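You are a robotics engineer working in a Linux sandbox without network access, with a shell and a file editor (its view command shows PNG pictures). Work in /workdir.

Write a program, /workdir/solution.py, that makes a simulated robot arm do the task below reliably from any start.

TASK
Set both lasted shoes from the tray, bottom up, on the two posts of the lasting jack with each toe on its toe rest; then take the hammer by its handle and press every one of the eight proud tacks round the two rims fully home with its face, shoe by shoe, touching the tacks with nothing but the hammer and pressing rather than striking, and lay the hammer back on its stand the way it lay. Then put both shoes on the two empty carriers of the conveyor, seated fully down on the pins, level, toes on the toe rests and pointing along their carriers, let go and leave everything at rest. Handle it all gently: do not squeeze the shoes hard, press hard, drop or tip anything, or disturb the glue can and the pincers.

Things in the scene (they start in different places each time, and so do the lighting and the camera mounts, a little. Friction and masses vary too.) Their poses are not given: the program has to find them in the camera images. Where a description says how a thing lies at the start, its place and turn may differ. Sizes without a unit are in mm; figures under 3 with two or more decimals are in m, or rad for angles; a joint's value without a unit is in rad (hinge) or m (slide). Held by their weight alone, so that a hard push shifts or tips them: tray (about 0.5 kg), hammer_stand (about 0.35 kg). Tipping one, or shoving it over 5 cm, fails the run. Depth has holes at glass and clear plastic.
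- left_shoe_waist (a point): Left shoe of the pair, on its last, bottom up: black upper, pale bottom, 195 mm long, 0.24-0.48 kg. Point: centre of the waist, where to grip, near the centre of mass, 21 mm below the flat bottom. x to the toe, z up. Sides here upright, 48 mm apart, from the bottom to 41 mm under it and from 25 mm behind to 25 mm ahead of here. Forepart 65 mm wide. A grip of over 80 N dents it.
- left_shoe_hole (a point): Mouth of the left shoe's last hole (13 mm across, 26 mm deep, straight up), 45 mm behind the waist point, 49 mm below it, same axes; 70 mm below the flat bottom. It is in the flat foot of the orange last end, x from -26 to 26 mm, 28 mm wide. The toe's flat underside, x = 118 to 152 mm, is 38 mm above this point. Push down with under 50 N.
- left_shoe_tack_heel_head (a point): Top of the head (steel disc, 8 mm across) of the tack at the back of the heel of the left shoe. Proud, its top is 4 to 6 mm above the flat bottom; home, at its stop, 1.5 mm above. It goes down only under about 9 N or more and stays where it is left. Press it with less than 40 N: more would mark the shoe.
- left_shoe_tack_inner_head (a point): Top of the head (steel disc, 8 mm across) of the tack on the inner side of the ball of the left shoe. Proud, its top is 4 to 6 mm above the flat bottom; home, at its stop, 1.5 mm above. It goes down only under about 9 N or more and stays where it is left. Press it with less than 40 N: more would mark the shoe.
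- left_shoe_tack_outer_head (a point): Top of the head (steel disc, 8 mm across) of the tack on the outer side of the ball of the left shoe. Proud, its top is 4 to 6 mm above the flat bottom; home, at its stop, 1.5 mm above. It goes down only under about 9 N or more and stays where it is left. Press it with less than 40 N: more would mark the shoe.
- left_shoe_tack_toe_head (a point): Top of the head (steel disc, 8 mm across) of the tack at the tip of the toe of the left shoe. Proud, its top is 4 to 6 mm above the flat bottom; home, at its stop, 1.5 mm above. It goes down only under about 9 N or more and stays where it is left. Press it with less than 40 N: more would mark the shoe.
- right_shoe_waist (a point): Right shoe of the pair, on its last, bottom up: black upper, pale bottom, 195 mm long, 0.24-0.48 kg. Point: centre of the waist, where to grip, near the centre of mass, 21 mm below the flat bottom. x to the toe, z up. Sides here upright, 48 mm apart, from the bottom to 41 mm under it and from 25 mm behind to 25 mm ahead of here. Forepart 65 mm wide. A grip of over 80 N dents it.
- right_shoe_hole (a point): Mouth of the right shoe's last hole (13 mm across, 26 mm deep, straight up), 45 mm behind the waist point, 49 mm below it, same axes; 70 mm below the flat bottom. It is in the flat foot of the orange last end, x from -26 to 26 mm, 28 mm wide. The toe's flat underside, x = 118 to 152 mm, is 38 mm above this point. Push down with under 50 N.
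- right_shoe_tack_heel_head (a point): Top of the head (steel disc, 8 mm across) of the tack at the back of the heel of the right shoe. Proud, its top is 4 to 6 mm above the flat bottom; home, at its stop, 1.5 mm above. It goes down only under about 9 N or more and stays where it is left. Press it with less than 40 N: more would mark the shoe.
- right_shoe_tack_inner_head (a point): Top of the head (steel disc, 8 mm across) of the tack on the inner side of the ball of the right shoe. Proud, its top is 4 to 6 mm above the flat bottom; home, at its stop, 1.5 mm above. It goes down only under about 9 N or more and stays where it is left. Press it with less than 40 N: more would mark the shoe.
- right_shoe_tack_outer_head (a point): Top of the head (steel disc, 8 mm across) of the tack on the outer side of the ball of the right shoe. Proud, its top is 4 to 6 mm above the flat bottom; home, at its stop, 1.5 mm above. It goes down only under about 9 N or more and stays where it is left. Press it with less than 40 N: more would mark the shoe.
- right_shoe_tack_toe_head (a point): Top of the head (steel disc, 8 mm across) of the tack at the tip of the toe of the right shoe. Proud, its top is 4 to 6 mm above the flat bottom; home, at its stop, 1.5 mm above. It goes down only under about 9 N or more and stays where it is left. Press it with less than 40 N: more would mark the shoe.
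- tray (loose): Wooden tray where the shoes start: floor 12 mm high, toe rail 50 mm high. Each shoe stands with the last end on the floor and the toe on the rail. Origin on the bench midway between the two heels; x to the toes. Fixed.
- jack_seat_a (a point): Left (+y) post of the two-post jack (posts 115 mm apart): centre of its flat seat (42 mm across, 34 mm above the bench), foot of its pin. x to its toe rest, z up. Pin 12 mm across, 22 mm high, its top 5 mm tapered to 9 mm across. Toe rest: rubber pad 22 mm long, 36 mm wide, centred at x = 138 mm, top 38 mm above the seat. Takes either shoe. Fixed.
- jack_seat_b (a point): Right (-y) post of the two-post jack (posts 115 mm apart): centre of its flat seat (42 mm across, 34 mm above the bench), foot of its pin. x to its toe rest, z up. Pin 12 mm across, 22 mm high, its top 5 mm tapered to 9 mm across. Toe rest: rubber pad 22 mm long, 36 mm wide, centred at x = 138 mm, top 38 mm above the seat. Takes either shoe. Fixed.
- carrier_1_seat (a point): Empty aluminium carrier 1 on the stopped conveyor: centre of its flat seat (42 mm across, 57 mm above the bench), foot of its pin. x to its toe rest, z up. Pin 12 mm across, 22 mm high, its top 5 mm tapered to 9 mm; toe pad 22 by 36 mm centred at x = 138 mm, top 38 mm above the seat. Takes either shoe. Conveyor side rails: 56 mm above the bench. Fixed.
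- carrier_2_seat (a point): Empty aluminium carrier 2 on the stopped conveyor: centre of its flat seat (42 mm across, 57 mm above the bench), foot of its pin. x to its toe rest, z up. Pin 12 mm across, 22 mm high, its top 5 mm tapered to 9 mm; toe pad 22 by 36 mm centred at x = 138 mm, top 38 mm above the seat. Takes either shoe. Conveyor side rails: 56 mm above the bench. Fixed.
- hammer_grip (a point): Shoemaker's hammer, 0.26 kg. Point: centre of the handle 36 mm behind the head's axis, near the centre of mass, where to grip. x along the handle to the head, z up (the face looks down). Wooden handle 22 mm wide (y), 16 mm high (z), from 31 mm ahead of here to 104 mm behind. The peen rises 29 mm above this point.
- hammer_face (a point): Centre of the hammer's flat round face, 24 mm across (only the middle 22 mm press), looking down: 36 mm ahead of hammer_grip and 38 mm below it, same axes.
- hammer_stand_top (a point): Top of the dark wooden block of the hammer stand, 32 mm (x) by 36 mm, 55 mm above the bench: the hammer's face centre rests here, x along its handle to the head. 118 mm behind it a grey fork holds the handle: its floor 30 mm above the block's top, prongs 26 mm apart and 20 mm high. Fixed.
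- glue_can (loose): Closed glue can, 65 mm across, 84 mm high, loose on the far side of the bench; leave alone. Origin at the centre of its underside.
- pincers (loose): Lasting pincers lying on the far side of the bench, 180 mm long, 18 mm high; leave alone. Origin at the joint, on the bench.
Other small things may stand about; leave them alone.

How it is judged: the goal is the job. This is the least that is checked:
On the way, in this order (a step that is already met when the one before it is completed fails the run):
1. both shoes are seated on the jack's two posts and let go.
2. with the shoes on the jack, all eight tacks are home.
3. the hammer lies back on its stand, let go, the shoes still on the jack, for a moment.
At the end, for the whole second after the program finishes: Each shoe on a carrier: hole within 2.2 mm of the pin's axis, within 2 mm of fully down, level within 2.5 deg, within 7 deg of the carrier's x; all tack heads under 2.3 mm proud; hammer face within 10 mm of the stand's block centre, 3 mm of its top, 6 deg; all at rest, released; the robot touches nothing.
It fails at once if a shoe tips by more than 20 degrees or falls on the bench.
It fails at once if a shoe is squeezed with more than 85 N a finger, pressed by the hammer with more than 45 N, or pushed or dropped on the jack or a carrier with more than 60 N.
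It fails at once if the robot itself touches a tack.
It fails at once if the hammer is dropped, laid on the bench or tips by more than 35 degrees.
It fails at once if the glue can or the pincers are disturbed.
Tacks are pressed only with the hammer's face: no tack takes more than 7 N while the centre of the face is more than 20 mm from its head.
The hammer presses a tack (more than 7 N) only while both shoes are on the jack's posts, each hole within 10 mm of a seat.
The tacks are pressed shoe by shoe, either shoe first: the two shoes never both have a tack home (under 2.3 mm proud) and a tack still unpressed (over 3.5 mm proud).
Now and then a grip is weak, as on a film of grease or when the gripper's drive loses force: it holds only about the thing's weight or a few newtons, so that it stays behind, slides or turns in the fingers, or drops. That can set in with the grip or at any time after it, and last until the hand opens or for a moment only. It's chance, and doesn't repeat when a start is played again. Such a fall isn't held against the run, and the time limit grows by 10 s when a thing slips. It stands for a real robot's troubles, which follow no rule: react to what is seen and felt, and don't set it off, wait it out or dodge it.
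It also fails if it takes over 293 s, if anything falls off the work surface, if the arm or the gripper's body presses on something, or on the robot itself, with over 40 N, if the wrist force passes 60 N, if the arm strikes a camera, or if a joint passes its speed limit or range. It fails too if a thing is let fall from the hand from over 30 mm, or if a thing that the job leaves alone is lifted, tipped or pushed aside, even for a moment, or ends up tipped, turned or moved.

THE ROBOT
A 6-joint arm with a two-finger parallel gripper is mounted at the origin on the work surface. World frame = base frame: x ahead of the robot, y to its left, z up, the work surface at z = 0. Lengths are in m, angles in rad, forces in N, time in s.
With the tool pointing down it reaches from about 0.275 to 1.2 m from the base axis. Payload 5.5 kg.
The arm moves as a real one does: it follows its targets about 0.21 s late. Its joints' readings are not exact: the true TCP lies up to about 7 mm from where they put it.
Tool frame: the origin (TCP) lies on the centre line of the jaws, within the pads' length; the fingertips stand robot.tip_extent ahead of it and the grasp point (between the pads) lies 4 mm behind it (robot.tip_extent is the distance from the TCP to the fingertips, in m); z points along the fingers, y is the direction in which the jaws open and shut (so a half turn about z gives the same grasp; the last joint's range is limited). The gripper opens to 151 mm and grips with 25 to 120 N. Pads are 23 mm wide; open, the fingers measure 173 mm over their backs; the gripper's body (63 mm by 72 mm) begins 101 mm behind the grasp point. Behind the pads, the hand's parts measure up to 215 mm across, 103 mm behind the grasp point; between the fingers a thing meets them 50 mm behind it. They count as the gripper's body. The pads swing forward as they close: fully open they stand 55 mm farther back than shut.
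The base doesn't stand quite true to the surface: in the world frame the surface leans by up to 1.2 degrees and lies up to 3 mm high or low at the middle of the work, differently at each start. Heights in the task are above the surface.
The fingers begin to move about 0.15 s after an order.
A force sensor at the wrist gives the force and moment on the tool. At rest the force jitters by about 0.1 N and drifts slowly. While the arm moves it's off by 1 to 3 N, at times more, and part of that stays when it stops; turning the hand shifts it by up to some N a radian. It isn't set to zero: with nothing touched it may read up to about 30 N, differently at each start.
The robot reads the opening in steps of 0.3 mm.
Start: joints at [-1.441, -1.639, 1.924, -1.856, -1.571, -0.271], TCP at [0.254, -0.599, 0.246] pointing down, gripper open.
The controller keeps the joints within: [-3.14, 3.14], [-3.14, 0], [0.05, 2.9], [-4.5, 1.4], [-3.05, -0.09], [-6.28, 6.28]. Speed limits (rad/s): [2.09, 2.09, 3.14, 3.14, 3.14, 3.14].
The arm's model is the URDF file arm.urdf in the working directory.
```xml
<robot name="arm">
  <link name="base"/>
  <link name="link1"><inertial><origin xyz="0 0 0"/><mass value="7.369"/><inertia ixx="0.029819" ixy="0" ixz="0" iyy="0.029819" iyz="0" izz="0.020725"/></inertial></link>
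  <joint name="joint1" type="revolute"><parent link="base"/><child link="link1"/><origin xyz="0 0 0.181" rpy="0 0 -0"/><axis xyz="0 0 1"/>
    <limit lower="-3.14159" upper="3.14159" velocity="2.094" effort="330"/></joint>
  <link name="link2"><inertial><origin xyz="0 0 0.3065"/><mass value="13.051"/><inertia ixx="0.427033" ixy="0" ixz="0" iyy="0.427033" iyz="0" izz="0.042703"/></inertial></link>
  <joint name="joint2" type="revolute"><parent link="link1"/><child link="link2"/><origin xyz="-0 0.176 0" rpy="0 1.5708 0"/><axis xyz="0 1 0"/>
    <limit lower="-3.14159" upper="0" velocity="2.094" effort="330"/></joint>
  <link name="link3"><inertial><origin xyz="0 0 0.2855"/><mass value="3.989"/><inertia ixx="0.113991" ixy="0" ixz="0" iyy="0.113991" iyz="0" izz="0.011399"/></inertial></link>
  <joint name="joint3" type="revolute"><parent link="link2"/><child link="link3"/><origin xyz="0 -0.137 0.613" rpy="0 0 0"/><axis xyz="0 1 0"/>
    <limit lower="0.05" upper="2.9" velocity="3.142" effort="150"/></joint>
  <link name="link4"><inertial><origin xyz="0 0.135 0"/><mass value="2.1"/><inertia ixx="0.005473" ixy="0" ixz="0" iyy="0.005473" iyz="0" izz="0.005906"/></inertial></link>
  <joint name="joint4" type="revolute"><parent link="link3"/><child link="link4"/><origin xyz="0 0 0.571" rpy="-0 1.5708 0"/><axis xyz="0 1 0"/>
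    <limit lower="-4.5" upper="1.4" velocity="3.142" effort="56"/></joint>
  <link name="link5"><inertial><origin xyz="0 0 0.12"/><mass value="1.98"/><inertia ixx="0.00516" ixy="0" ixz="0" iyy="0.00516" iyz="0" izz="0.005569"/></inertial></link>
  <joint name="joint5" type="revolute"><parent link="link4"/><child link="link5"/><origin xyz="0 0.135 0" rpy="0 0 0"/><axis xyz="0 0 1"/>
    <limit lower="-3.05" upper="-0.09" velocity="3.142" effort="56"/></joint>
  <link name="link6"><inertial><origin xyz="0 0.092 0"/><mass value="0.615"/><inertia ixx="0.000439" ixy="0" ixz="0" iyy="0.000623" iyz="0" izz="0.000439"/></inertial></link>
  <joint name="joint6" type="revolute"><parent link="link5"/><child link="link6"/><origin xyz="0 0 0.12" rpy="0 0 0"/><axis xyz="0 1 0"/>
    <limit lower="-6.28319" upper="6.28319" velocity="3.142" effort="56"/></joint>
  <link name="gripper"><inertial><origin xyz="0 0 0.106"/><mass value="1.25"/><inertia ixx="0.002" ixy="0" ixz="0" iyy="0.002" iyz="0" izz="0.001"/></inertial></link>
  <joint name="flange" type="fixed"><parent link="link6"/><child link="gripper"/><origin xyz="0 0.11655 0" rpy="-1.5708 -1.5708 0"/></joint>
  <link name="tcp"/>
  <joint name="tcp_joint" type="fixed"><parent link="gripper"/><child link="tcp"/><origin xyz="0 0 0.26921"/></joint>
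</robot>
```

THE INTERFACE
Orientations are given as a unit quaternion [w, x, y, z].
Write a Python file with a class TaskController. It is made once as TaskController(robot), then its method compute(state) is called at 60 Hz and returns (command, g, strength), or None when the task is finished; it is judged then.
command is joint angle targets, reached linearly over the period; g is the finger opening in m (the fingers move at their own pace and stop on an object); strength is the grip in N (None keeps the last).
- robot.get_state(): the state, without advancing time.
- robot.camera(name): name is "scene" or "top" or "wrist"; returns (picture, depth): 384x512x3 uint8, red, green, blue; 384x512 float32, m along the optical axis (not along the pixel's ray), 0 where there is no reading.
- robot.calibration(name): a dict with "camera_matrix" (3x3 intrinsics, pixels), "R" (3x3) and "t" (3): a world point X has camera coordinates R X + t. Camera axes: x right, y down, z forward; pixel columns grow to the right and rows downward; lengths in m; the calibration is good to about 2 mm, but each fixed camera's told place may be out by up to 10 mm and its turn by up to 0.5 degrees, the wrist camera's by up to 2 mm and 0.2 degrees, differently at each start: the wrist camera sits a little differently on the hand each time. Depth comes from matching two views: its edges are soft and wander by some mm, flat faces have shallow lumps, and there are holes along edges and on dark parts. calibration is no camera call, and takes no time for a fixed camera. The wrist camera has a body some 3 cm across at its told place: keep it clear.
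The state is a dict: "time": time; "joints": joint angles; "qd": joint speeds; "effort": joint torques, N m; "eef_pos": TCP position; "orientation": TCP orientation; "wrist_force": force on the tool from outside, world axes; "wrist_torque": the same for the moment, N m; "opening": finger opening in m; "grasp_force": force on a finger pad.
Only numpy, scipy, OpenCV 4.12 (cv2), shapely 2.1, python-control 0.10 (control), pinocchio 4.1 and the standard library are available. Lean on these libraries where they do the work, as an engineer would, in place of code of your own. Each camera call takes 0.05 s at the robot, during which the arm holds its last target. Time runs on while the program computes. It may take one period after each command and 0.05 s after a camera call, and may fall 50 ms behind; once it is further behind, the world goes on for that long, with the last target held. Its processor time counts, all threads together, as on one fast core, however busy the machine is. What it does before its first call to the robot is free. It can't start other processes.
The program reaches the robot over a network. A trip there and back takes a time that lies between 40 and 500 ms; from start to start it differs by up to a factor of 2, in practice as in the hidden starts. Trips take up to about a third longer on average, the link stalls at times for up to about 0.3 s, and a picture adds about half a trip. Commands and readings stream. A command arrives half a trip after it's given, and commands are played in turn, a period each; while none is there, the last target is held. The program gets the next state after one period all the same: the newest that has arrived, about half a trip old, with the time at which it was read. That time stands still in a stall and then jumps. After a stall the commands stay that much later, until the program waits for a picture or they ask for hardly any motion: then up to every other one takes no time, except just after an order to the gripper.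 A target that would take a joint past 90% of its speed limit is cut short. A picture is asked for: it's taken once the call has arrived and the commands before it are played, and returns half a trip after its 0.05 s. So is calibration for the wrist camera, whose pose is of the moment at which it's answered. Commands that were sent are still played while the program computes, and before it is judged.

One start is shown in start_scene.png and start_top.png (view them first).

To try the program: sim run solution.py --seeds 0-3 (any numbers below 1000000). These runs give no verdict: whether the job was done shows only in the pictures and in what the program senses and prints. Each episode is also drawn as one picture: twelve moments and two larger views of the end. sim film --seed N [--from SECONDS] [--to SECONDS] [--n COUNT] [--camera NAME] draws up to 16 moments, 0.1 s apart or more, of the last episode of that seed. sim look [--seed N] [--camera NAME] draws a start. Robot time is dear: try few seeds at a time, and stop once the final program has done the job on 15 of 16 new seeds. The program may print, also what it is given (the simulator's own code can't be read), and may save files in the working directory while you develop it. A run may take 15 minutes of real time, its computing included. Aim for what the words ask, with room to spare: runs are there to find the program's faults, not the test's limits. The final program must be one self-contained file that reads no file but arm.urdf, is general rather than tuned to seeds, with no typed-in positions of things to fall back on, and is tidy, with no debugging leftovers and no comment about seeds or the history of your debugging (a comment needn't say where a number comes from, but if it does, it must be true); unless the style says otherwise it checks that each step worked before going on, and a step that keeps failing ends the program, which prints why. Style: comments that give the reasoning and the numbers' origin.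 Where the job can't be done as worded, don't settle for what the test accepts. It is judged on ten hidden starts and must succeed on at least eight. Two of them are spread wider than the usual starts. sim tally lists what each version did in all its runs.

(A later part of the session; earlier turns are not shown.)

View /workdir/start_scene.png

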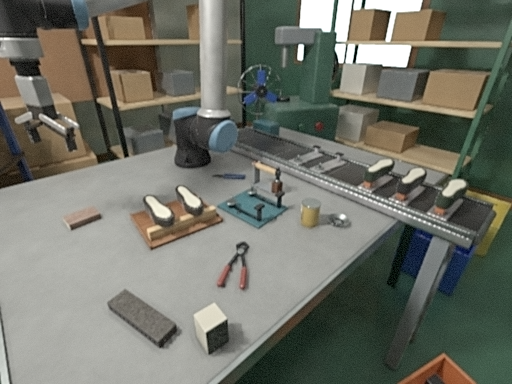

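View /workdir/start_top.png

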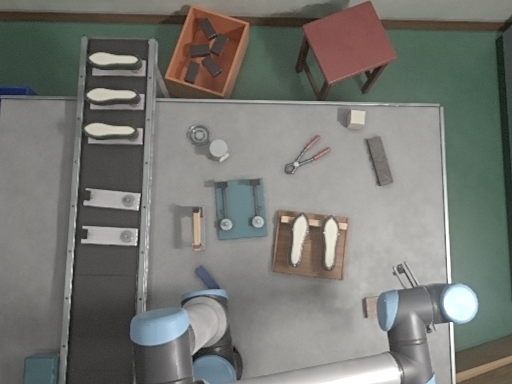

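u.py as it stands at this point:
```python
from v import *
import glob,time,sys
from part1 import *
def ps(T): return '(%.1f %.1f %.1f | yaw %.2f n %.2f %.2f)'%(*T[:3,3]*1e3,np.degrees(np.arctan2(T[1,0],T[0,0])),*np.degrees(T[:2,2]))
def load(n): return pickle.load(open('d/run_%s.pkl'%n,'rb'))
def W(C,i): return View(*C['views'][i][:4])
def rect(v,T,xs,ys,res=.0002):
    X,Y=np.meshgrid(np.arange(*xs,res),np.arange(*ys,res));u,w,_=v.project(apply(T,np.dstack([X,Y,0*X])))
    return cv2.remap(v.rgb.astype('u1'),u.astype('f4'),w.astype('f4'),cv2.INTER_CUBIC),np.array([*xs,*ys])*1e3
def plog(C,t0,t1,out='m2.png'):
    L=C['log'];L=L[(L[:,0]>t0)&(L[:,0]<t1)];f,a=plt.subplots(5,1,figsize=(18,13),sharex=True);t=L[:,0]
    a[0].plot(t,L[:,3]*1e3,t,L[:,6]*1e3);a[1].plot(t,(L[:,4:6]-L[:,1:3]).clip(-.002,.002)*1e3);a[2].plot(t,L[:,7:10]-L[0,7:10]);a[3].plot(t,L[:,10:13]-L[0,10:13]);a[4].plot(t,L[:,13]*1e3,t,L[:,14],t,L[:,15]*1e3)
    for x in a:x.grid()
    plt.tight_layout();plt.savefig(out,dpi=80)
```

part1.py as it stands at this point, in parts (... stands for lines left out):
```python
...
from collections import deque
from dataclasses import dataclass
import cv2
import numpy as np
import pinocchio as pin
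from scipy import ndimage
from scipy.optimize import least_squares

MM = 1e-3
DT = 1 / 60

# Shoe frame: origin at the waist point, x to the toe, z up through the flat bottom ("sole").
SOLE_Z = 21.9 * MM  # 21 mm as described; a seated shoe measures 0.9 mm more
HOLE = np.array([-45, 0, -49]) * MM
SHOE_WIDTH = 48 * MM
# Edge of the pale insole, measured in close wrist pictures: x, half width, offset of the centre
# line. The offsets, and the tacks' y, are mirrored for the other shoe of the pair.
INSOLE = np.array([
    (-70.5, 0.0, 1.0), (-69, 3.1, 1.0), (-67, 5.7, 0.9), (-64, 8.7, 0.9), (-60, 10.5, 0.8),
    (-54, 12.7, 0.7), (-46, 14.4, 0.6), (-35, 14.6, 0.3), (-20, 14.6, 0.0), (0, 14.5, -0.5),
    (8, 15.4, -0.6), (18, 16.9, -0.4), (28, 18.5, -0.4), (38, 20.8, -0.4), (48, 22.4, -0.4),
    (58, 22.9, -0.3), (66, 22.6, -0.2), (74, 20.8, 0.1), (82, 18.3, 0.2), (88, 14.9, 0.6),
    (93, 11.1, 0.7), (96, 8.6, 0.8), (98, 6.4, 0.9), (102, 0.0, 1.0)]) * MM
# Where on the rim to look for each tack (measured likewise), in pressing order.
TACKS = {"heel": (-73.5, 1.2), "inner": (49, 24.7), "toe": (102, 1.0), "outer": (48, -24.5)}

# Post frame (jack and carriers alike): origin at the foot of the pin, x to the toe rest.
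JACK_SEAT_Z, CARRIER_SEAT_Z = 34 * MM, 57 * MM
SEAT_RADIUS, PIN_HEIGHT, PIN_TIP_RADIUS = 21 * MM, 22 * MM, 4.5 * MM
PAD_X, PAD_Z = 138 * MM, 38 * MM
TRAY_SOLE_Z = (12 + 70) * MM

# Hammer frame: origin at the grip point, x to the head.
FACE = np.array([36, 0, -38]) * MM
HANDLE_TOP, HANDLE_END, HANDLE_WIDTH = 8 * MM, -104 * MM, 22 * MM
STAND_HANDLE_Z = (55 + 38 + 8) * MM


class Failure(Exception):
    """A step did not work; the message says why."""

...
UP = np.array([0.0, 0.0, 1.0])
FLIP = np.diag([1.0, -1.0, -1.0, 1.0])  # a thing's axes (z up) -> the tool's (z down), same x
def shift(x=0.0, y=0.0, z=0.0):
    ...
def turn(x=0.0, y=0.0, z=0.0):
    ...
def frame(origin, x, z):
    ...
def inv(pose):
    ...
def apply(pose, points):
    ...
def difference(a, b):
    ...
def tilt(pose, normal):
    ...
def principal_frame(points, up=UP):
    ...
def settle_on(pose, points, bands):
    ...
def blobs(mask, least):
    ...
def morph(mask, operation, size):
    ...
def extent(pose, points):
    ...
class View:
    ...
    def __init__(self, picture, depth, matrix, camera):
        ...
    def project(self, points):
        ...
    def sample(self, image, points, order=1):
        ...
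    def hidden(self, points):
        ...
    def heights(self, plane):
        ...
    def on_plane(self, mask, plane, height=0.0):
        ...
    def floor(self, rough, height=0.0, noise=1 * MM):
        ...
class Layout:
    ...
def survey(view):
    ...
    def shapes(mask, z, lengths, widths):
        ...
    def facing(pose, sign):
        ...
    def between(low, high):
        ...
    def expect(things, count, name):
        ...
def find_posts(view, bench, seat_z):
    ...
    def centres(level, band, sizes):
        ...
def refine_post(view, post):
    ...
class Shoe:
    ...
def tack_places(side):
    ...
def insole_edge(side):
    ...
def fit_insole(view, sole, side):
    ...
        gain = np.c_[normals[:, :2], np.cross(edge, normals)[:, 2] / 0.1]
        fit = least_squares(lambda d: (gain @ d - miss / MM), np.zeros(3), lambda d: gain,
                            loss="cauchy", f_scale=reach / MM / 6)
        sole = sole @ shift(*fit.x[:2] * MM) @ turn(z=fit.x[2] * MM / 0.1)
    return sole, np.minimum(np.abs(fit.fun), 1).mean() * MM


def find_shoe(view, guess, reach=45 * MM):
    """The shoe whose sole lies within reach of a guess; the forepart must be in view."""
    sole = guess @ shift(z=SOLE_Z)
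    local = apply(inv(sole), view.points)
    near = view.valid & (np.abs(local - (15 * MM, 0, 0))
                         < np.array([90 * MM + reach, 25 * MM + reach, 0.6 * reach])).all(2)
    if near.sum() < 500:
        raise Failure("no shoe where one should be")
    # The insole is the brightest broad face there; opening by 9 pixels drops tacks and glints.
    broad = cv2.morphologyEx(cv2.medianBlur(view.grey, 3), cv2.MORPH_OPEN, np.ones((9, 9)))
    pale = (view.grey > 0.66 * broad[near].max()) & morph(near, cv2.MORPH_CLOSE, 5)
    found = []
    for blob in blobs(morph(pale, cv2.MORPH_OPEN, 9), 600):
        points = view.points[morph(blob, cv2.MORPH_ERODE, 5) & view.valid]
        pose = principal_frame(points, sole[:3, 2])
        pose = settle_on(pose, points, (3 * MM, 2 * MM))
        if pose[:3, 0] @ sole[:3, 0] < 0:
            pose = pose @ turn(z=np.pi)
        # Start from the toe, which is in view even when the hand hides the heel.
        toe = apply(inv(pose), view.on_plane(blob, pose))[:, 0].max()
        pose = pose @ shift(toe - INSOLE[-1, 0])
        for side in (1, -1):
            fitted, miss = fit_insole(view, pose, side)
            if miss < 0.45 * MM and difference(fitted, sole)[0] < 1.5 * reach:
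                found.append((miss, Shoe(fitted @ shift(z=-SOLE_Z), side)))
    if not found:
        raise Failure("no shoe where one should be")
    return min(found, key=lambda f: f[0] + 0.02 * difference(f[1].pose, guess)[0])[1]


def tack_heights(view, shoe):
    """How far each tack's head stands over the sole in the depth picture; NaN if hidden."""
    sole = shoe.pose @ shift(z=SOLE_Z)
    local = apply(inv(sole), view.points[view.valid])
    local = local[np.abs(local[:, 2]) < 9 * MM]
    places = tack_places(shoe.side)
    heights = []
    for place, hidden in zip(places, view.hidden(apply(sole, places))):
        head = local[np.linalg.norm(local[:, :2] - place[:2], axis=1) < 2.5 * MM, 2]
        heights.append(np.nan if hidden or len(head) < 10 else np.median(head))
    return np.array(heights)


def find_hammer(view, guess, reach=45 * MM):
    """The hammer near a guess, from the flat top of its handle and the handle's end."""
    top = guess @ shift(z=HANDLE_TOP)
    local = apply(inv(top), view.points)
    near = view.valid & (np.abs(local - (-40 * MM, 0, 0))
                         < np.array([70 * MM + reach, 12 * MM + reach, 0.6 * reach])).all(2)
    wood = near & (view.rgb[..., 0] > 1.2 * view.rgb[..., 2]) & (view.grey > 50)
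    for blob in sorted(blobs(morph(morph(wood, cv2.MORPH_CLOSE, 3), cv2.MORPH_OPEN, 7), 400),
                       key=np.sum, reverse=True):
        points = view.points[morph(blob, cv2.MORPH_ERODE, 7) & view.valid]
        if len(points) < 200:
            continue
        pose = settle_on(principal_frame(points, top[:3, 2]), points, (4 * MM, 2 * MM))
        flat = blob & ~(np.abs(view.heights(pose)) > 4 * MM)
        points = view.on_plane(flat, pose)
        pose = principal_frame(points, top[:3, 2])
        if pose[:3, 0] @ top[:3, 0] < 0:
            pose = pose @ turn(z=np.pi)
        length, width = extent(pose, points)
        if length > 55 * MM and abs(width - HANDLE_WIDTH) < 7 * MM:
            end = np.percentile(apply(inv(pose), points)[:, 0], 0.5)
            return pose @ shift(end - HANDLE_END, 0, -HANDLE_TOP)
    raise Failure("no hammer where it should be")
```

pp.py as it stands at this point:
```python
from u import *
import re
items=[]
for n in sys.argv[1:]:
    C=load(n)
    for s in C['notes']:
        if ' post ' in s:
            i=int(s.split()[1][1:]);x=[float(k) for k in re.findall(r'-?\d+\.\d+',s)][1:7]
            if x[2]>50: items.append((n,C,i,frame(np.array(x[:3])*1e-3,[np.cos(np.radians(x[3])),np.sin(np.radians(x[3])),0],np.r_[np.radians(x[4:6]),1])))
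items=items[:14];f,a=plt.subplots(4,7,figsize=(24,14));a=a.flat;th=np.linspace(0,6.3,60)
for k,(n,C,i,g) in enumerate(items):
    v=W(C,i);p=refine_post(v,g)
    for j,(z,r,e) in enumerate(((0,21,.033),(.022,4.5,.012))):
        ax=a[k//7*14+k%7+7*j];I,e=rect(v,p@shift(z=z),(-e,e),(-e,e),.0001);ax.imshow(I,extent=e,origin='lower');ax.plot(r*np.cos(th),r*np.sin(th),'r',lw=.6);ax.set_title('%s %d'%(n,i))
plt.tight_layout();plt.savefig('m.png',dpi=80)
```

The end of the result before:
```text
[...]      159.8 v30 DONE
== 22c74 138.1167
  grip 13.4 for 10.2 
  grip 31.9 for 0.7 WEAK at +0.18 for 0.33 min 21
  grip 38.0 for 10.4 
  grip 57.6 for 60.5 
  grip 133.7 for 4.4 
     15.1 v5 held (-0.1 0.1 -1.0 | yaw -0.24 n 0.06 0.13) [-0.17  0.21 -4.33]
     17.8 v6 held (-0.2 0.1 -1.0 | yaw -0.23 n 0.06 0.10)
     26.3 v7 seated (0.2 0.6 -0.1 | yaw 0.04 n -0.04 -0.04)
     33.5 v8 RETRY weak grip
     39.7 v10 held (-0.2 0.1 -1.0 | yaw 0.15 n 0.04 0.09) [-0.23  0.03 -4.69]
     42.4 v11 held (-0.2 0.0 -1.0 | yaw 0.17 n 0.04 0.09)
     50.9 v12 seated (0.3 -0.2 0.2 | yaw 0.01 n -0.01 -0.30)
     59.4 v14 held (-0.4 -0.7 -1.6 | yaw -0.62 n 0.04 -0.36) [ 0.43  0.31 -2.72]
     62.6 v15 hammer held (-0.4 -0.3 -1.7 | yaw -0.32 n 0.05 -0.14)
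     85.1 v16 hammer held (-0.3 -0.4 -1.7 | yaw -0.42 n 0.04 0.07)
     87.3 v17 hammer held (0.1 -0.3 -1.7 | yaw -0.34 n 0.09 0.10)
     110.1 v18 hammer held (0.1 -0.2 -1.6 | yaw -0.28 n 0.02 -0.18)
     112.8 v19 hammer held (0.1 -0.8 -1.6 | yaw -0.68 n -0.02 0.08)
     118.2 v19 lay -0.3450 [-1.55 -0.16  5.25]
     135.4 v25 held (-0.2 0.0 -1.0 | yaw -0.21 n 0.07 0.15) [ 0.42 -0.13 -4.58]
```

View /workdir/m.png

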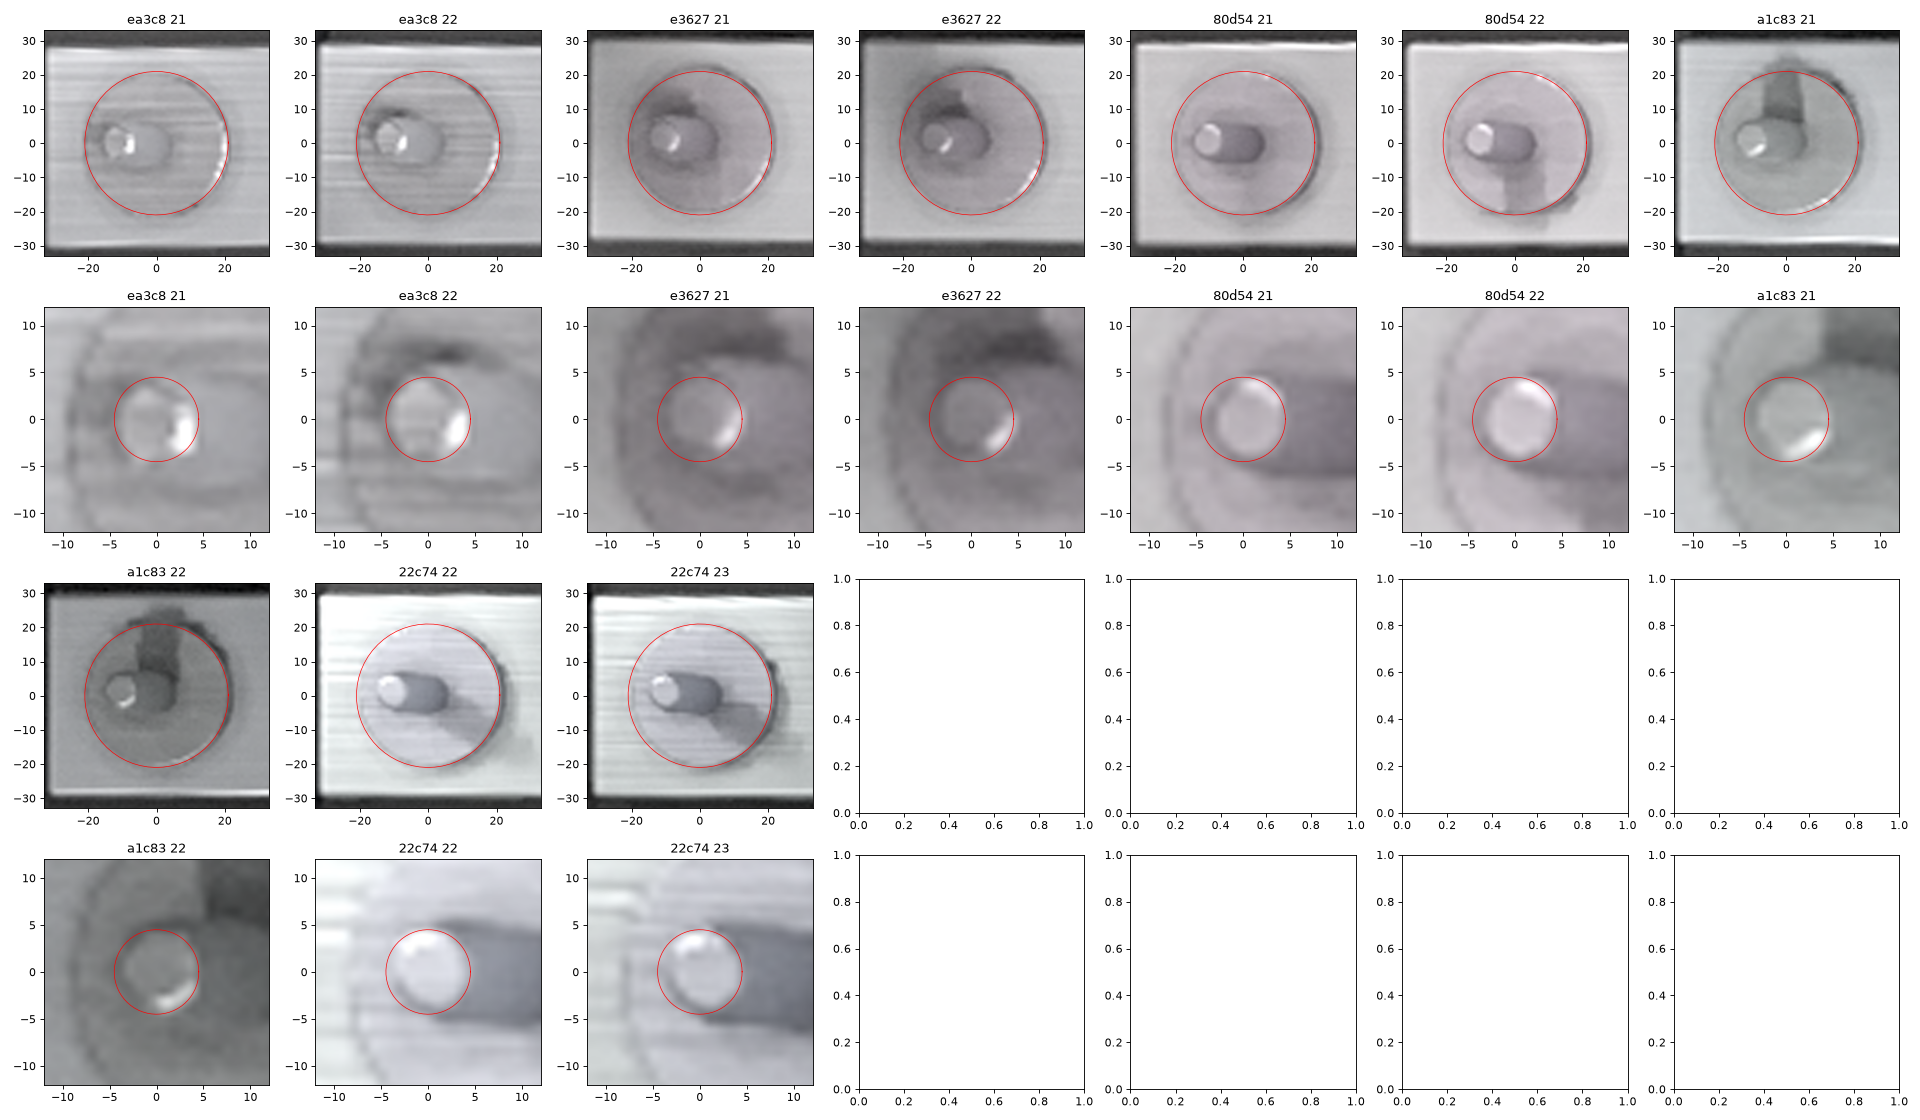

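```bash
cd /workdir; python - <<'E'
from u import *
I=[load('32072')['views'][i][0] for i in (4,5)]+[load('08454')['views'][i][0] for i in (14,16)]+[load('22c74')['views'][i][0] for i in (25,26)]
cv2.imwrite('m.png',np.vstack([np.hstack(I[:3]),np.hstack(I[3:])])[...,::-1])
C=load('e3627');L=C['log'];f=np.linalg.norm(L[:,7:10]-L[0,7:10],axis=1);t=L[f.argmax(),0];print(t,f.max());plog(C,t-4,t+2)
print('\n'.join(s for s in C['notes'] if abs(float(s.split()[0])-t)<8))
E
```

View /workdir/m.png

View /workdir/m2.png

```text
150.5 42.25852256264493
145.1 v29 held (0.2 -0.3 -0.8 | yaw -0.35 n 0.05 0.03)
149.5 v29 in False [-4.06  3.72  1.37]
150.3 v29 down (0, 0) [ 0.22  0.87 -0.52] [-11.08   1.28  14.98]
152.8 v30 shoe (434.7 357.6 108.2 | yaw 88.26 n -1.11 -0.54) -1 [0.33 0.15 0.54 0.62]
152.8 v30 seated (0.2 1.3 -0.2 | yaw -0.01 n 0.01 -0.21)
152.8 v30 DONE
```

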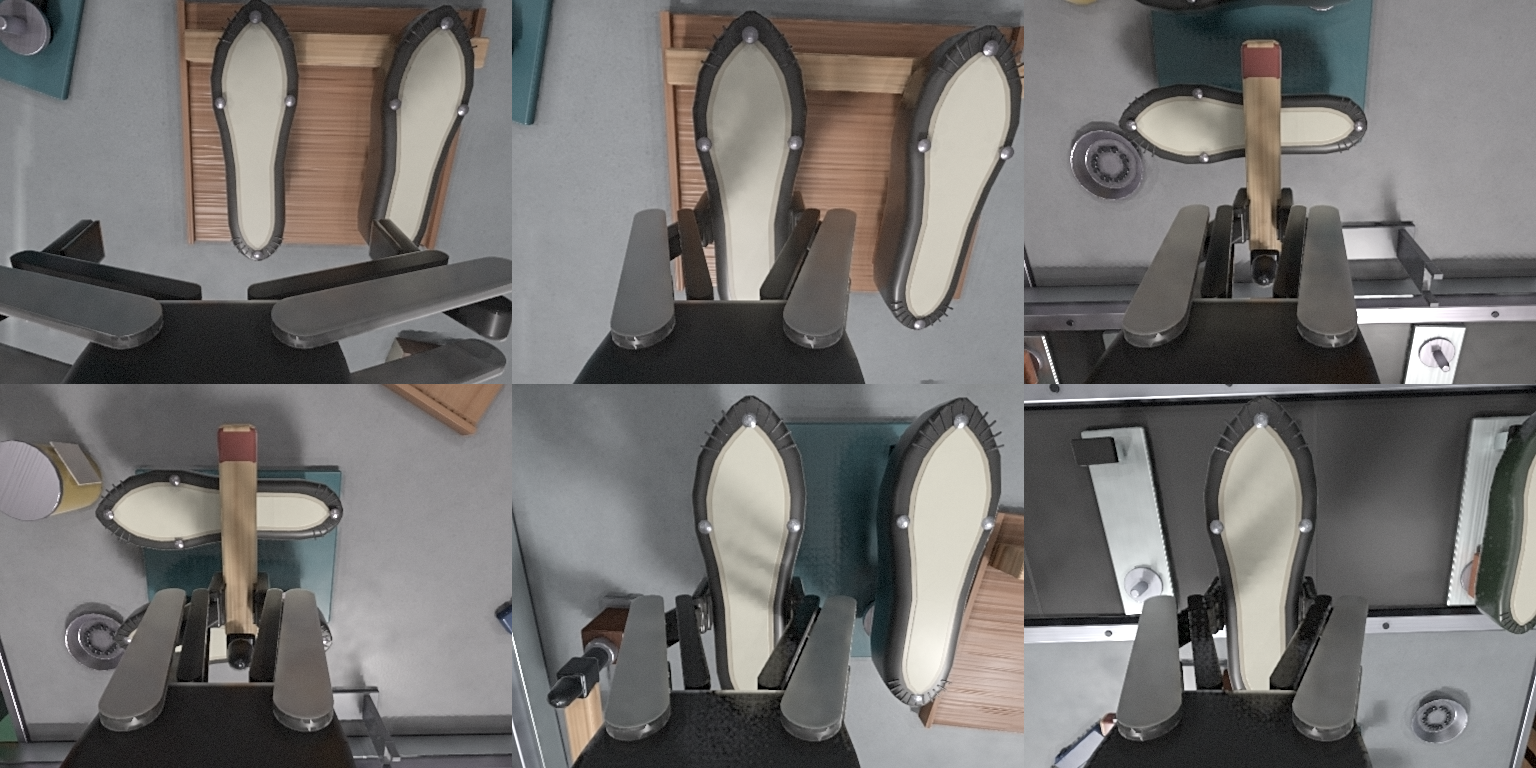

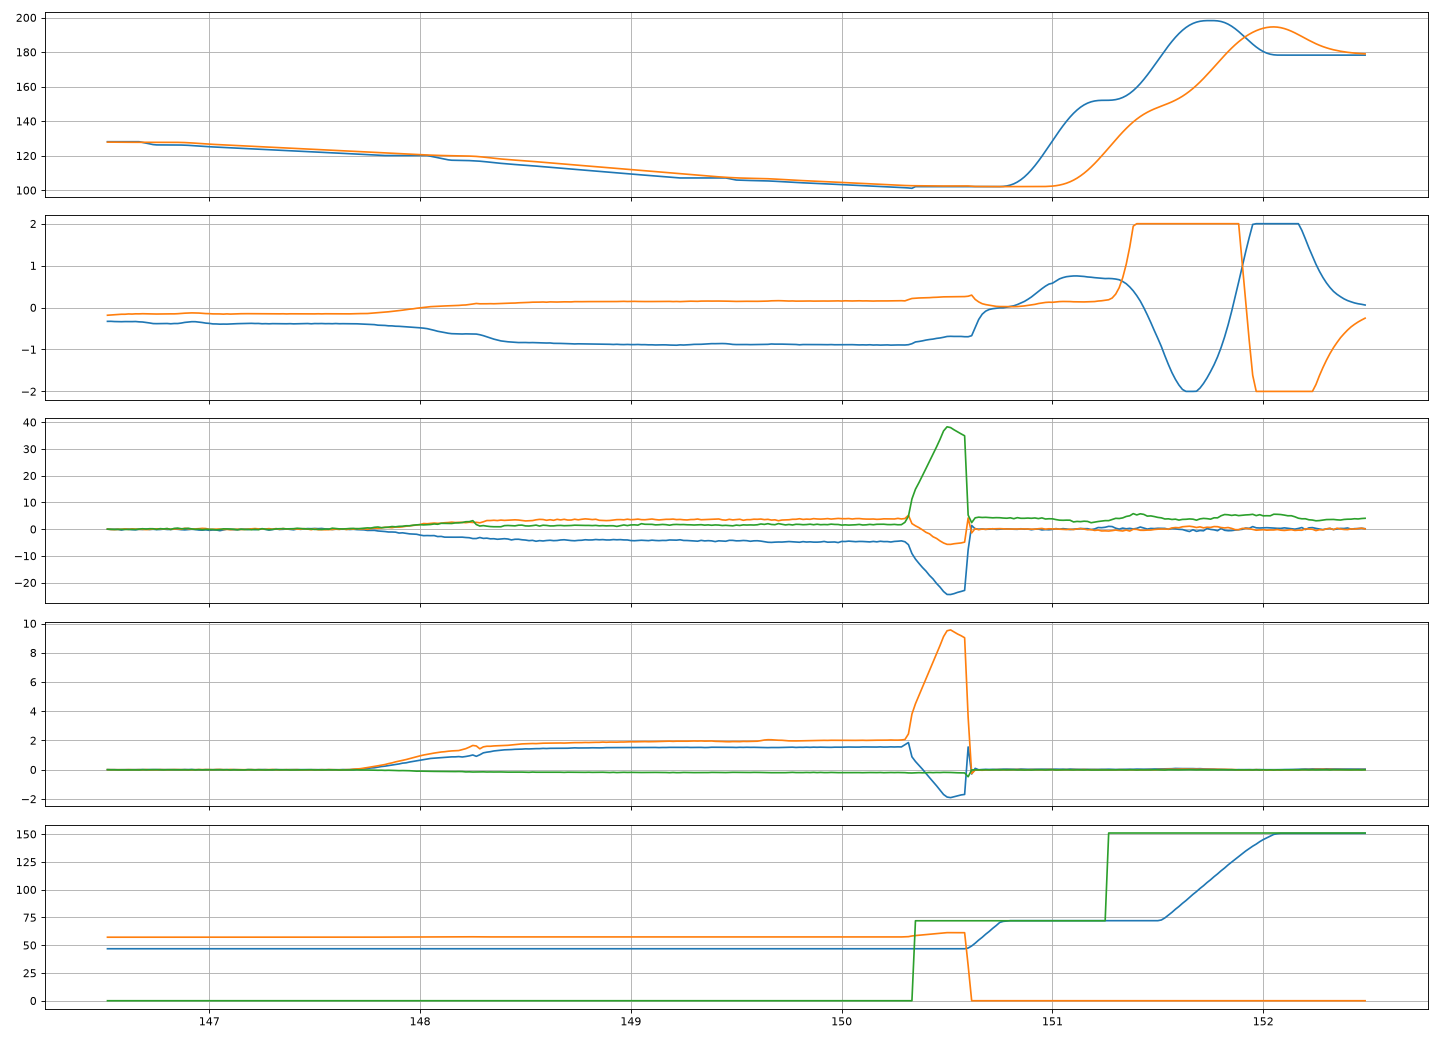

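```bash
cd /workdir; cat > gp.py <<'E'
from u import *
N=sys.argv[1:];f,a=plt.subplots(len(N),1,figsize=(22,1.9*len(N)),squeeze=False)
for ax,n in zip(a[:,0],N):
    L=load(n)['log'];g=L[:,14];y=np.where(g>90,g-113,g-57);ax.plot(L[:,0],np.where(g>1,y.clip(-6,5),np.nan));ax.set_ylabel(n);ax.set_xlim(10,185)
plt.tight_layout();plt.savefig('m.png',dpi=80)
E
python gp.py ea3c8 32072 08454 e3627 80d54 a1c83 22c74; grep -h "press\|tacks" d/run_{e3627,80d54,a1c83,22c74}.txt | cut -c1-120
```

View /workdir/m.png

```text
54.6 v14 tacks (594.1 -40.2 85.8 | yaw -2.07 n -1.68 -0.58) [3.23 3.63 4.34 3.58]
58.4 v14 press 0 0.1719 [-5.98 -0.6  22.62]
63.4 v14 press 1 -2.2939 [-2.69  2.77 22.6 ]
68.1 v14 press 2 -1.6360 [-4.74 -0.36 22.76]
72.7 v14 press 3 -1.0844 [-5.79 -3.52 22.44]
75.2 v15 tacks (594.1 -40.1 85.9 | yaw -2.02 n -1.67 -0.83) [ 0.7  -0.21  0.63  0.3 ]
77.3 v16 tacks (587.8 -155.4 85.1 | yaw -2.78 n -1.66 -0.35) [3.93 3.16 4.86 3.14]
81.2 v16 press 0 -0.0236 [-6.08  0.33 22.69]
86.1 v16 press 1 -1.3982 [-5.2  -3.71 22.36]
90.8 v16 press 2 -1.6507 [-5.07 -0.05 22.61]
95.4 v16 press 3 -1.8169 [-4.38  3.25 22.54]
97.8 v17 tacks (587.9 -155.3 85.1 | yaw -2.83 n -1.68 -0.41) [0.65 0.4  0.88 0.15]
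56.0 v14 tacks (640.3 19.8 90.3 | yaw 3.49 n 0.29 0.13) [3.21 3.26 4.21 2.97]
59.8 v14 press 0 0.2422 [-4.34 -1.24 23.08]
65.0 v14 press 1 -1.5628 [-2.06 -4.37 22.28]
69.5 v14 press 2 -1.3379 [-4.64 -1.38 22.31]
74.3 v14 press 3 -1.6822 [-0.58 -0.08 22.21]
76.6 v15 tacks (640.3 19.9 90.4 | yaw 3.50 n 0.29 0.23) [ 0.56 -0.29  0.41  0.65]
78.7 v16 tacks (647.4 -97.2 89.9 | yaw 3.59 n 0.27 0.07) [4.64 4.28 2.74 3.65]
82.6 v16 press 0 0.1053 [-3.48 -0.19 22.66]
87.6 v16 press 1 -1.8938 [-0.45  0.14 22.17]
92.2 v16 press 2 -1.5102 [-3.23 -0.52 22.37]
97.2 v16 press 3 -1.5563 [-3.01 -4.19 22.22]
99.7 v17 tacks (647.4 -97.1 89.9 | yaw 3.59 n 0.26 -0.14) [ 0.32  0.54 -0.18  0.5 ]
56.9 v14 tacks (591.3 39.5 91.7 | yaw 2.46 n -0.93 -0.91) [5.02 4.4  3.38 2.6 ]
61.1 v14 press 0 -0.0868 [-3.56 -1.08 22.73]
67.2 v14 press 1 -2.3956 [-0.72 -1.37 22.22]
72.1 v14 press 2 -1.3767 [-4.78 -1.5  22.41]
77.1 v14 press 3 -1.9175 [-3.11 -0.18 22.67]
79.5 v15 tacks (591.1 39.7 91.7 | yaw 2.31 n -0.95 -1.01) [ 0.68  0.55  0.33 -0.05]
81.7 v16 tacks (596.0 -77.4 89.9 | yaw 2.52 n -0.93 -0.90) [3.79 3.35 4.02 3.05]
86.0 v16 press 0 -0.2108 [-4.03 -0.2  22.91]
91.2 v16 press 1 -2.0500 [-2.75  0.24 22.39]
96.2 v16 press 2 -1.4563 [-4.52 -0.49 22.43]
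101.3 v16 press 3 -1.4744 [-2.83 -4.15 22.16]
103.8 v17 tacks (595.7 -77.2 89.9 | yaw 2.37 n -0.92 -0.89) [ 0.72 -0.01  0.34  0.46]
62.6 v15 tacks (609.7 31.7 87.8 | yaw 1.35 n 0.11 0.09) [4.45 4.71 3.83 3.06]
67.1 v15 press 0 -0.3703 [-3.4  -0.69 22.74]
72.5 v15 press 1 -1.4074 [-2.53 -4.35 22.21]
77.5 v15 press 2 -1.3052 [-4.34 -1.28 22.29]
82.6 v15 press 3 -1.9000 [-2.98  3.22 22.06]
85.1 v16 tacks (609.6 31.8 87.8 | yaw 1.28 n 0.12 0.05) [0.77 0.31 0.4  0.2 ]
87.3 v17 tacks (612.1 -85.1 88.1 | yaw 1.36 n 0.12 -0.10) [3.28 3.8  3.57 5.11]
91.7 v17 press 0 -0.6621 [-3.96 -0.24 22.75]
97.2 v17 press 1 -2.3104 [-2.27  0.33 22.53]
102.3 v17 press 2 -1.5535 [-4.6  -0.68 22.51]
107.5 v17 press 3 -1.4301 [-3.49 -3.61 22.39]
110.1 v18 tacks (612.0 -85.1 88.1 | yaw 1.37 n 0.15 -0.05) [0.5  0.58 0.32 0.55]
```

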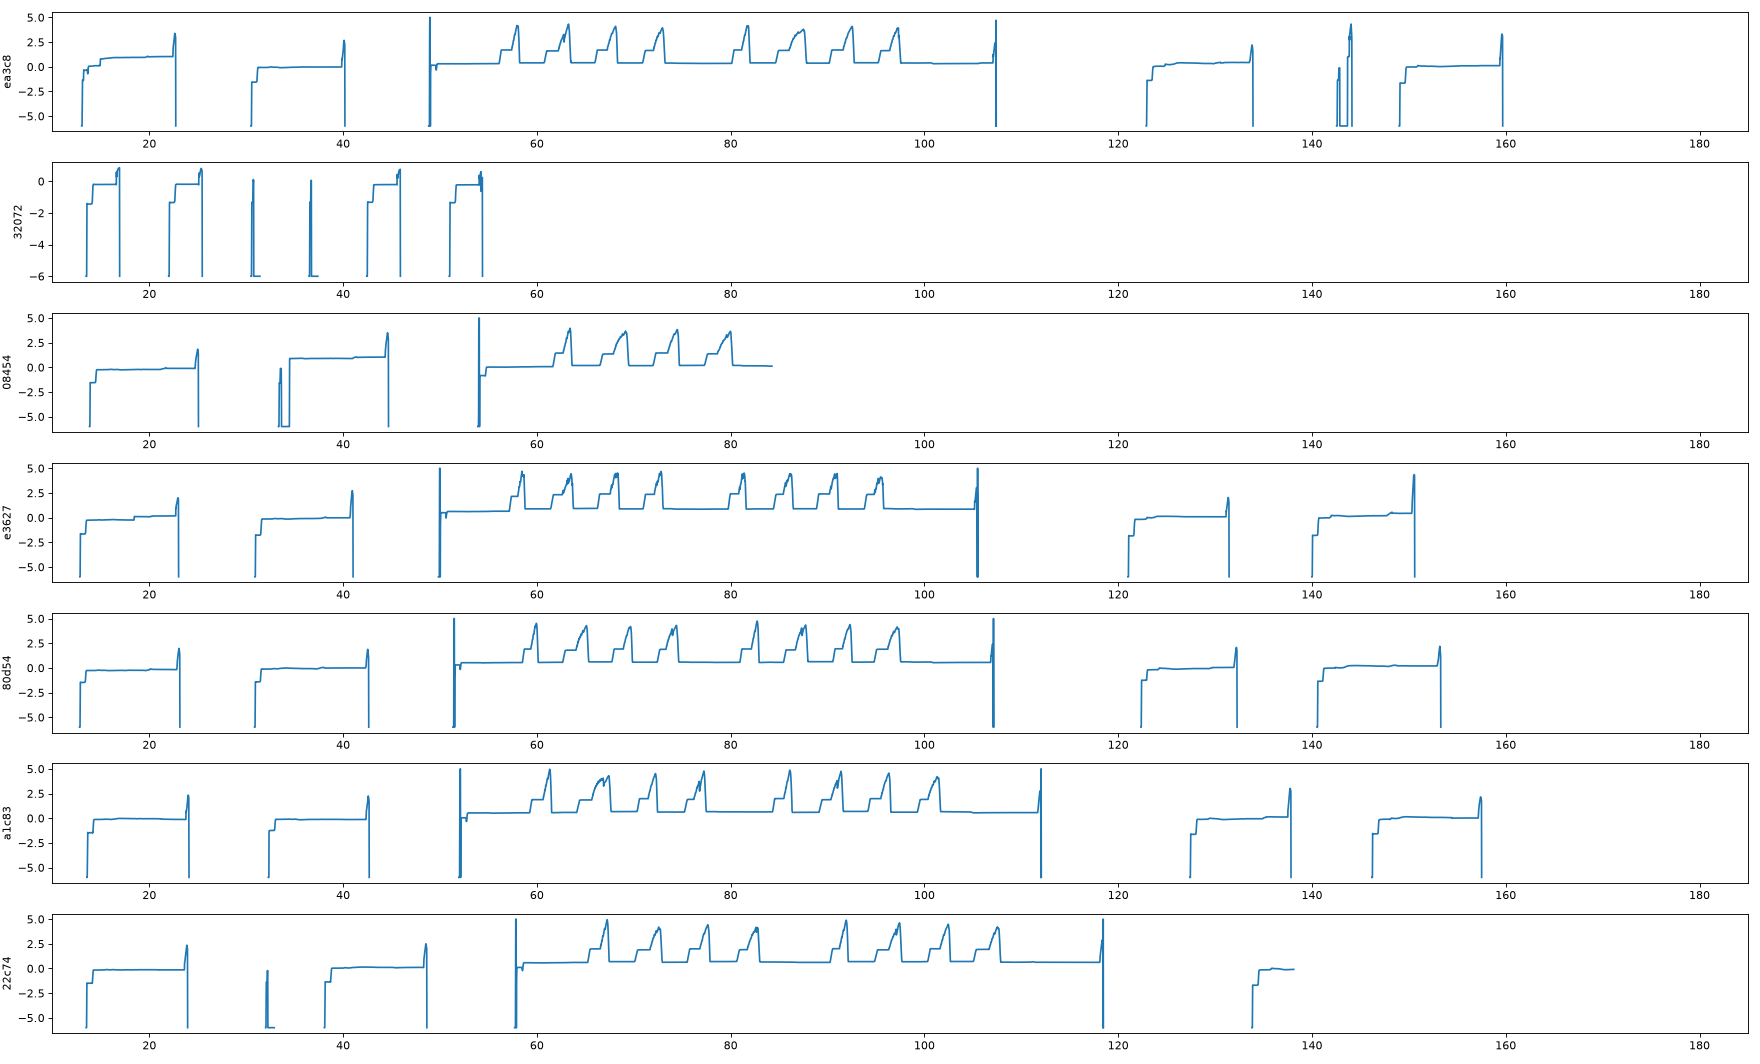

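```bash
cd /workdir; python - <<'E'
import numpy as np
from part1 import INSOLE,TACKS
k=np.radians(.23)
print(', '.join('(%g, %.1f, %.1f)'%(round(x,1),h,m-.27+x*k) for x,h,m in INSOLE*1e3))
for n,(x,y) in TACKS.items(): print(n,round(x-y*k,1),round(y-.27+x*k,1))
E
python - <<'E'
s=open('part1.py').read()
a=s.index("# Shoe frame:"); b=s.index("# Post frame")
s=s[:a]+'''# Shoe frame: origin at the waist point, x to the toe, z up through the flat bottom ("sole").
SOLE_Z = 21.9 * MM  # described as 21 mm; the camera sees a seated shoe's sole 0.9 mm higher
HOLE = np.array([-45, 0, -49]) * MM
SHOE_WIDTH = 48 * MM
# Edge of the pale insole: x, half width, offset of the centre line. Measured in close wrist
# pictures and tied to the hole by looking at shoes seated on a pin. The offsets, and the tacks'
# y, are mirrored for the other shoe of the pair.
INSOLE = np.array([
    (-67, 0.0, 0.5), (-65.5, 3.1, 0.5), (-63.5, 5.7, 0.4), (-60.5, 8.7, 0.4), (-56.5, 10.5, 0.4),
    (-50.5, 12.7, 0.3), (-42.5, 14.4, 0.4), (-31.5, 14.6, 0.2), (-16.5, 14.6, 0.1),
    (3.5, 14.5, -0.3), (11.5, 15.4, -0.2), (21.5, 16.9, 0.1), (31.5, 18.5, 0.2), (41.5, 20.8, 0.3),
    (51.5, 22.4, 0.4), (61.5, 22.9, 0.6), (69.5, 22.6, 0.8), (77.5, 20.8, 1.2), (85.5, 18.3, 1.4),
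    (91.5, 14.9, 1.9), (96.5, 11.1, 2.0), (99.5, 8.6, 2.1), (101.5, 6.4, 2.2), (105.5, 0.0, 2.5),
]) * MM
# Where on the rim each tack is (measured likewise), in pressing order.
TACKS = {"heel": (-70, 0.6), "inner": (52.2, 25.5), "toe": (105.5, 2.5), "outer": (51.8, -23.7)}

'''+s[b:]
a=s.index("def find_shoe("); b=s.index("def tack_heights")
s=s[:a]+'''def match_insole(view, plane, turns):
    """Rough pose of a sole that lies in a plane, near its origin, at one of these turns.

    The picture is redrawn on the plane at 1 mm a pixel and the outline's normals are correlated
    with the directions in which it darkens. Unlike brightness, these hardly mind shadows.
    """
    x, y = np.meshgrid(np.arange(-190, 191), np.arange(-70, 71))
    grid = apply(plane, np.dstack([x, y, 0 * x]) * MM)
    image = np.log(np.nan_to_num(view.sample(view.grey, grid), nan=0.0) + 10)
    slope = -np.dstack(np.gradient(ndimage.gaussian_filter(image, 1.2))[::-1])
    slope /= np.linalg.norm(slope, axis=2, keepdims=True) + 0.05
    slope[view.hidden(grid)] = 0
    edge, normals = insole_edge(1)
    found = []
    for angle in turns:
        cols, rows, _ = np.rint(apply(turn(z=angle), edge) / MM).astype(int).T
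        outline = np.zeros((np.ptp(rows) + 1, np.ptp(cols) + 1, 2), np.float32)
        outline[rows - rows.min(), cols - cols.min()] = apply(turn(z=angle), normals)[:, :2]
        _, score, _, (col, row) = cv2.minMaxLoc(
            cv2.matchTemplate(slope.astype(np.float32), outline, cv2.TM_CCORR))
        place = shift((x[0, col] - cols.min()) * MM, (y[row, 0] - rows.min()) * MM)
        found.append((score, plane @ place @ turn(z=angle)))
    return max(found, key=lambda f: f[0])[1]


def shoes_in(view, region, heading=None):
    """Every shoe that shows some of its insole in a region of the picture.

    Its toe points within 15 degrees of `heading`, or any way if that is None.
    """
    if region.sum() < 300:
        return []
    # The insole is a broad pale face; opening by 9 pixels drops tacks and glints on the rim.
    broad = cv2.morphologyEx(cv2.medianBlur(view.grey, 3), cv2.MORPH_OPEN, np.ones((9, 9)))
    pale = (view.grey > 0.6 * broad[region].max()) & morph(region, cv2.MORPH_CLOSE, 5)
    turns = np.radians(np.arange(-15, 16, 3))
    shoes = []
    for blob in blobs(morph(pale, cv2.MORPH_OPEN, 9), 500):
        points = view.points[morph(blob, cv2.MORPH_ERODE, 5) & view.valid]
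        try:
            plane = settle_on(principal_frame(points), points, (3 * MM, 2 * MM))
            if heading is None:
                sole = match_insole(view, plane, np.r_[turns, turns + np.pi])
            else:
                sole = match_insole(view, frame(plane[:3, 3], heading, plane[:3, 2]), turns)
            # Shadows or the hand may have cut the blob: take the plane from the whole insole.
            local = apply(inv(sole), view.points)
            inside = np.abs(local[..., 1]) < np.interp(local[..., 0], *INSOLE.T[:2]) - 3 * MM
            inside &= ~morph(view.valid & (np.abs(local[..., 2]) > 8 * MM), cv2.MORPH_DILATE, 3)
            sole = settle_on(sole, view.points[inside & view.valid], (4 * MM, 2 * MM))
        except Failure:
            continue
        (sole, miss), side = min(((fit_insole(view, sole, side), side) for side in (1, -1)),
                                 key=lambda fit: fit[0][1])
        if miss < 0.45 * MM:
            shoes.append(Shoe(sole @ shift(z=-SOLE_Z), side))
    return shoes


def find_shoe(view, guess):
    """The shoe within 55 mm of a guess: less than half the way to its neighbour."""
    local = apply(inv(guess), view.points) - (20 * MM, 0, SOLE_Z)
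    near = view.valid & (np.abs(local) < np.array([130, 65, 30]) * MM).all(2)
    shoes = sorted(shoes_in(view, near, guess[:3, 0]), key=lambda s: difference(s.pose, guess))
    if not shoes or difference(shoes[0].pose, guess)[0] > 55 * MM:
        raise Failure("no shoe where one should be")
    return shoes[0]


'''+s[b:]
a=s.index("def find_hammer(")
s=s[:a]+'''def hammer_in(view, region, heading):
    """The hammer, from the flat top of its handle and the handle's end.

    The head is taken to point along `heading` unless the peen shows at the other end.
    """
    wood = region & (view.rgb[..., 0] > 1.17 * view.rgb[..., 2]) & (view.grey > 35)
    for blob in sorted(blobs(morph(morph(wood, cv2.MORPH_CLOSE, 3), cv2.MORPH_OPEN, 7), 400),
                       key=np.sum, reverse=True):
        points = view.points[morph(blob, cv2.MORPH_ERODE, 7) & view.valid]
        if len(points) < 200:
            continue
        try:
            top = settle_on(principal_frame(points), points, (4 * MM, 2 * MM))
        except Failure:
            continue
        points = view.on_plane(blob & ~(np.abs(view.heights(top)) > 4 * MM), top)
        top = principal_frame(points)
        length, width = extent(top, points)
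        if not (55 * MM < length < 160 * MM and abs(width - HANDLE_WIDTH) < 7 * MM):
            continue
        if top[:3, 0] @ heading < 0:
            top = top @ turn(z=np.pi)
        poses = [way @ shift(np.percentile(apply(inv(way), points)[:, 0], 0.5) - HANDLE_END, 0,
                             -HANDLE_TOP) for way in (top, top @ turn(z=np.pi))]
        peens = [(np.linalg.norm(view.points - apply(pose, PEEN), axis=2) < 9 * MM).sum()
                 for pose in poses]
        return poses[int(peens[1] > 20 + 3 * peens[0])]
    raise Failure("no hammer where it should be")


def find_hammer(view, guess):
    local = apply(inv(guess), view.points) - (-40 * MM, 0, HANDLE_TOP)
    near = view.valid & (np.abs(local) < np.array([115, 60, 35]) * MM).all(2)
    return hammer_in(view, near, guess[:3, 0])
'''
s=s.replace("FACE = np.array([36, 0, -38]) * MM\n","FACE, PEEN = np.array([36, 0, -38]) * MM, np.array([36, 0, 29]) * MM\n")
open('part1.py','w').write(s)
E
cat > reg.py <<'E'
from u import *
import re,part1
ST=shift(z=-.006)@FLIP;HT=turn(z=np.pi)@shift(z=-.004)@FLIP
ms=[];o=part1.fit_insole
def fi(*a):
    r=o(*a);ms.append(r[1]);return r
part1.fit_insole=fi
def P(s):
    x=[float(k) for k in re.findall(r'-?\d+\.\d+',s[s.index('('):])][:6]
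    return frame(np.array(x[:3])*1e-3,[np.cos(np.radians(x[3])),np.sin(np.radians(x[3])),0],np.r_[np.radians(x[4:6]),1])
rng=np.random.default_rng(0)
for n in sys.argv[1:]:
    C=load(n);L=C['log'];out=[];last=None
    for i,V in enumerate(C['views'][1:],1):
        k=L[np.searchsorted(L[:,0],V[5])-1];ns=[s for s in C['notes'] if s.split()[1]=='v%d'%i];v=W(C,i);jobs=[]
        if .04<k[13]<.05: jobs.append(('S',V[4]@inv(ST)))
        if .01<k[13]<.03: jobs.append(('H',V[4]@inv(HT)))
        for s in ns:
            if s.split()[2] in('shoe','tacks'): jobs.append(('S',P(s)))
            if s.split()[2]=='hammer' and s.split()[3]!='held': jobs.append(('H',P(s)))
        if n=='08454' and i==16: jobs.append(('S',P([s for s in C['notes'] if ' shoe ' in s][-1])))
        for w,g in jobs:
            ms.clear();t=time.time();g2=g@shift(*rng.uniform(-1,1,3)*(.025,.025,.015))@turn(z=rng.uniform(-.15,.15))
            try: p=find_shoe(v,g2).pose if w=='S' else find_hammer(v,g2);d=difference(p,g);out.append((d[0]*1e3,np.degrees(d[1]),min(ms)*1e3 if ms else 0,time.time()-t))
            except Failure as e: print(n,i,w,e,ms)
    print(n,len(out),np.max(out,0),np.median(out,0))
E
python reg.py ea3c8 32072 08454 e3627 80d54 a1c83 22c74
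```

```text
(-67, 0.0, 0.5), (-65.5, 3.1, 0.5), (-63.5, 5.7, 0.4), (-60.5, 8.7, 0.4), (-56.5, 10.5, 0.4), (-50.5, 12.7, 0.3), (-42.5, 14.4, 0.4), (-31.5, 14.6, 0.2), (-16.5, 14.6, 0.1), (3.5, 14.5, -0.3), (11.5, 15.4, -0.2), (21.5, 16.9, 0.1), (31.5, 18.5, 0.2), (41.5, 20.8, 0.3), (51.5, 22.4, 0.4), (61.5, 22.9, 0.6), (69.5, 22.6, 0.8), (77.5, 20.8, 1.2), (85.5, 18.3, 1.4), (91.5, 14.9, 1.9), (96.5, 11.1, 2.0), (99.5, 8.6, 2.1), (101.5, 6.4, 2.2), (105.5, 0.0, 2.5)
heel -70.0 0.6
inner 52.2 25.5
toe 105.5 2.5
outer 51.8 -23.7
ea3c8 19 S no shoe where one should be []
ea3c8 29 [6.5095 4.9084 0.1323 0.2199] [0.9719 0.3054 0.1043 0.1022]
32072 11 [0.7743 0.2892 0.283  0.2111] [0.2606 0.247  0.2643 0.1141]
08454 16 [2.9316 0.7228 0.2369 0.2786] [1.4628 0.2963 0.1138 0.1094]
e3627 19 S no shoe where one should be []
e3627 28 [1.4823 0.677  0.2864 0.1252] [0.6069 0.2276 0.1354 0.0968]
80d54 19 S no shoe where one should be []
80d54 28 [1.639  0.5347 0.1806 0.2102] [0.5535 0.2503 0.0786 0.1001]
a1c83 19 S no shoe where one should be []
a1c83 28 [2.1944 0.6201 0.2404 0.2726] [0.6267 0.2578 0.1041 0.1096]
22c74 20 S no shoe where one should be []
22c74 24 [1.8348 0.7579 0.1256 0.2056] [0.646  0.2504 0.1009 0.1056]
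```

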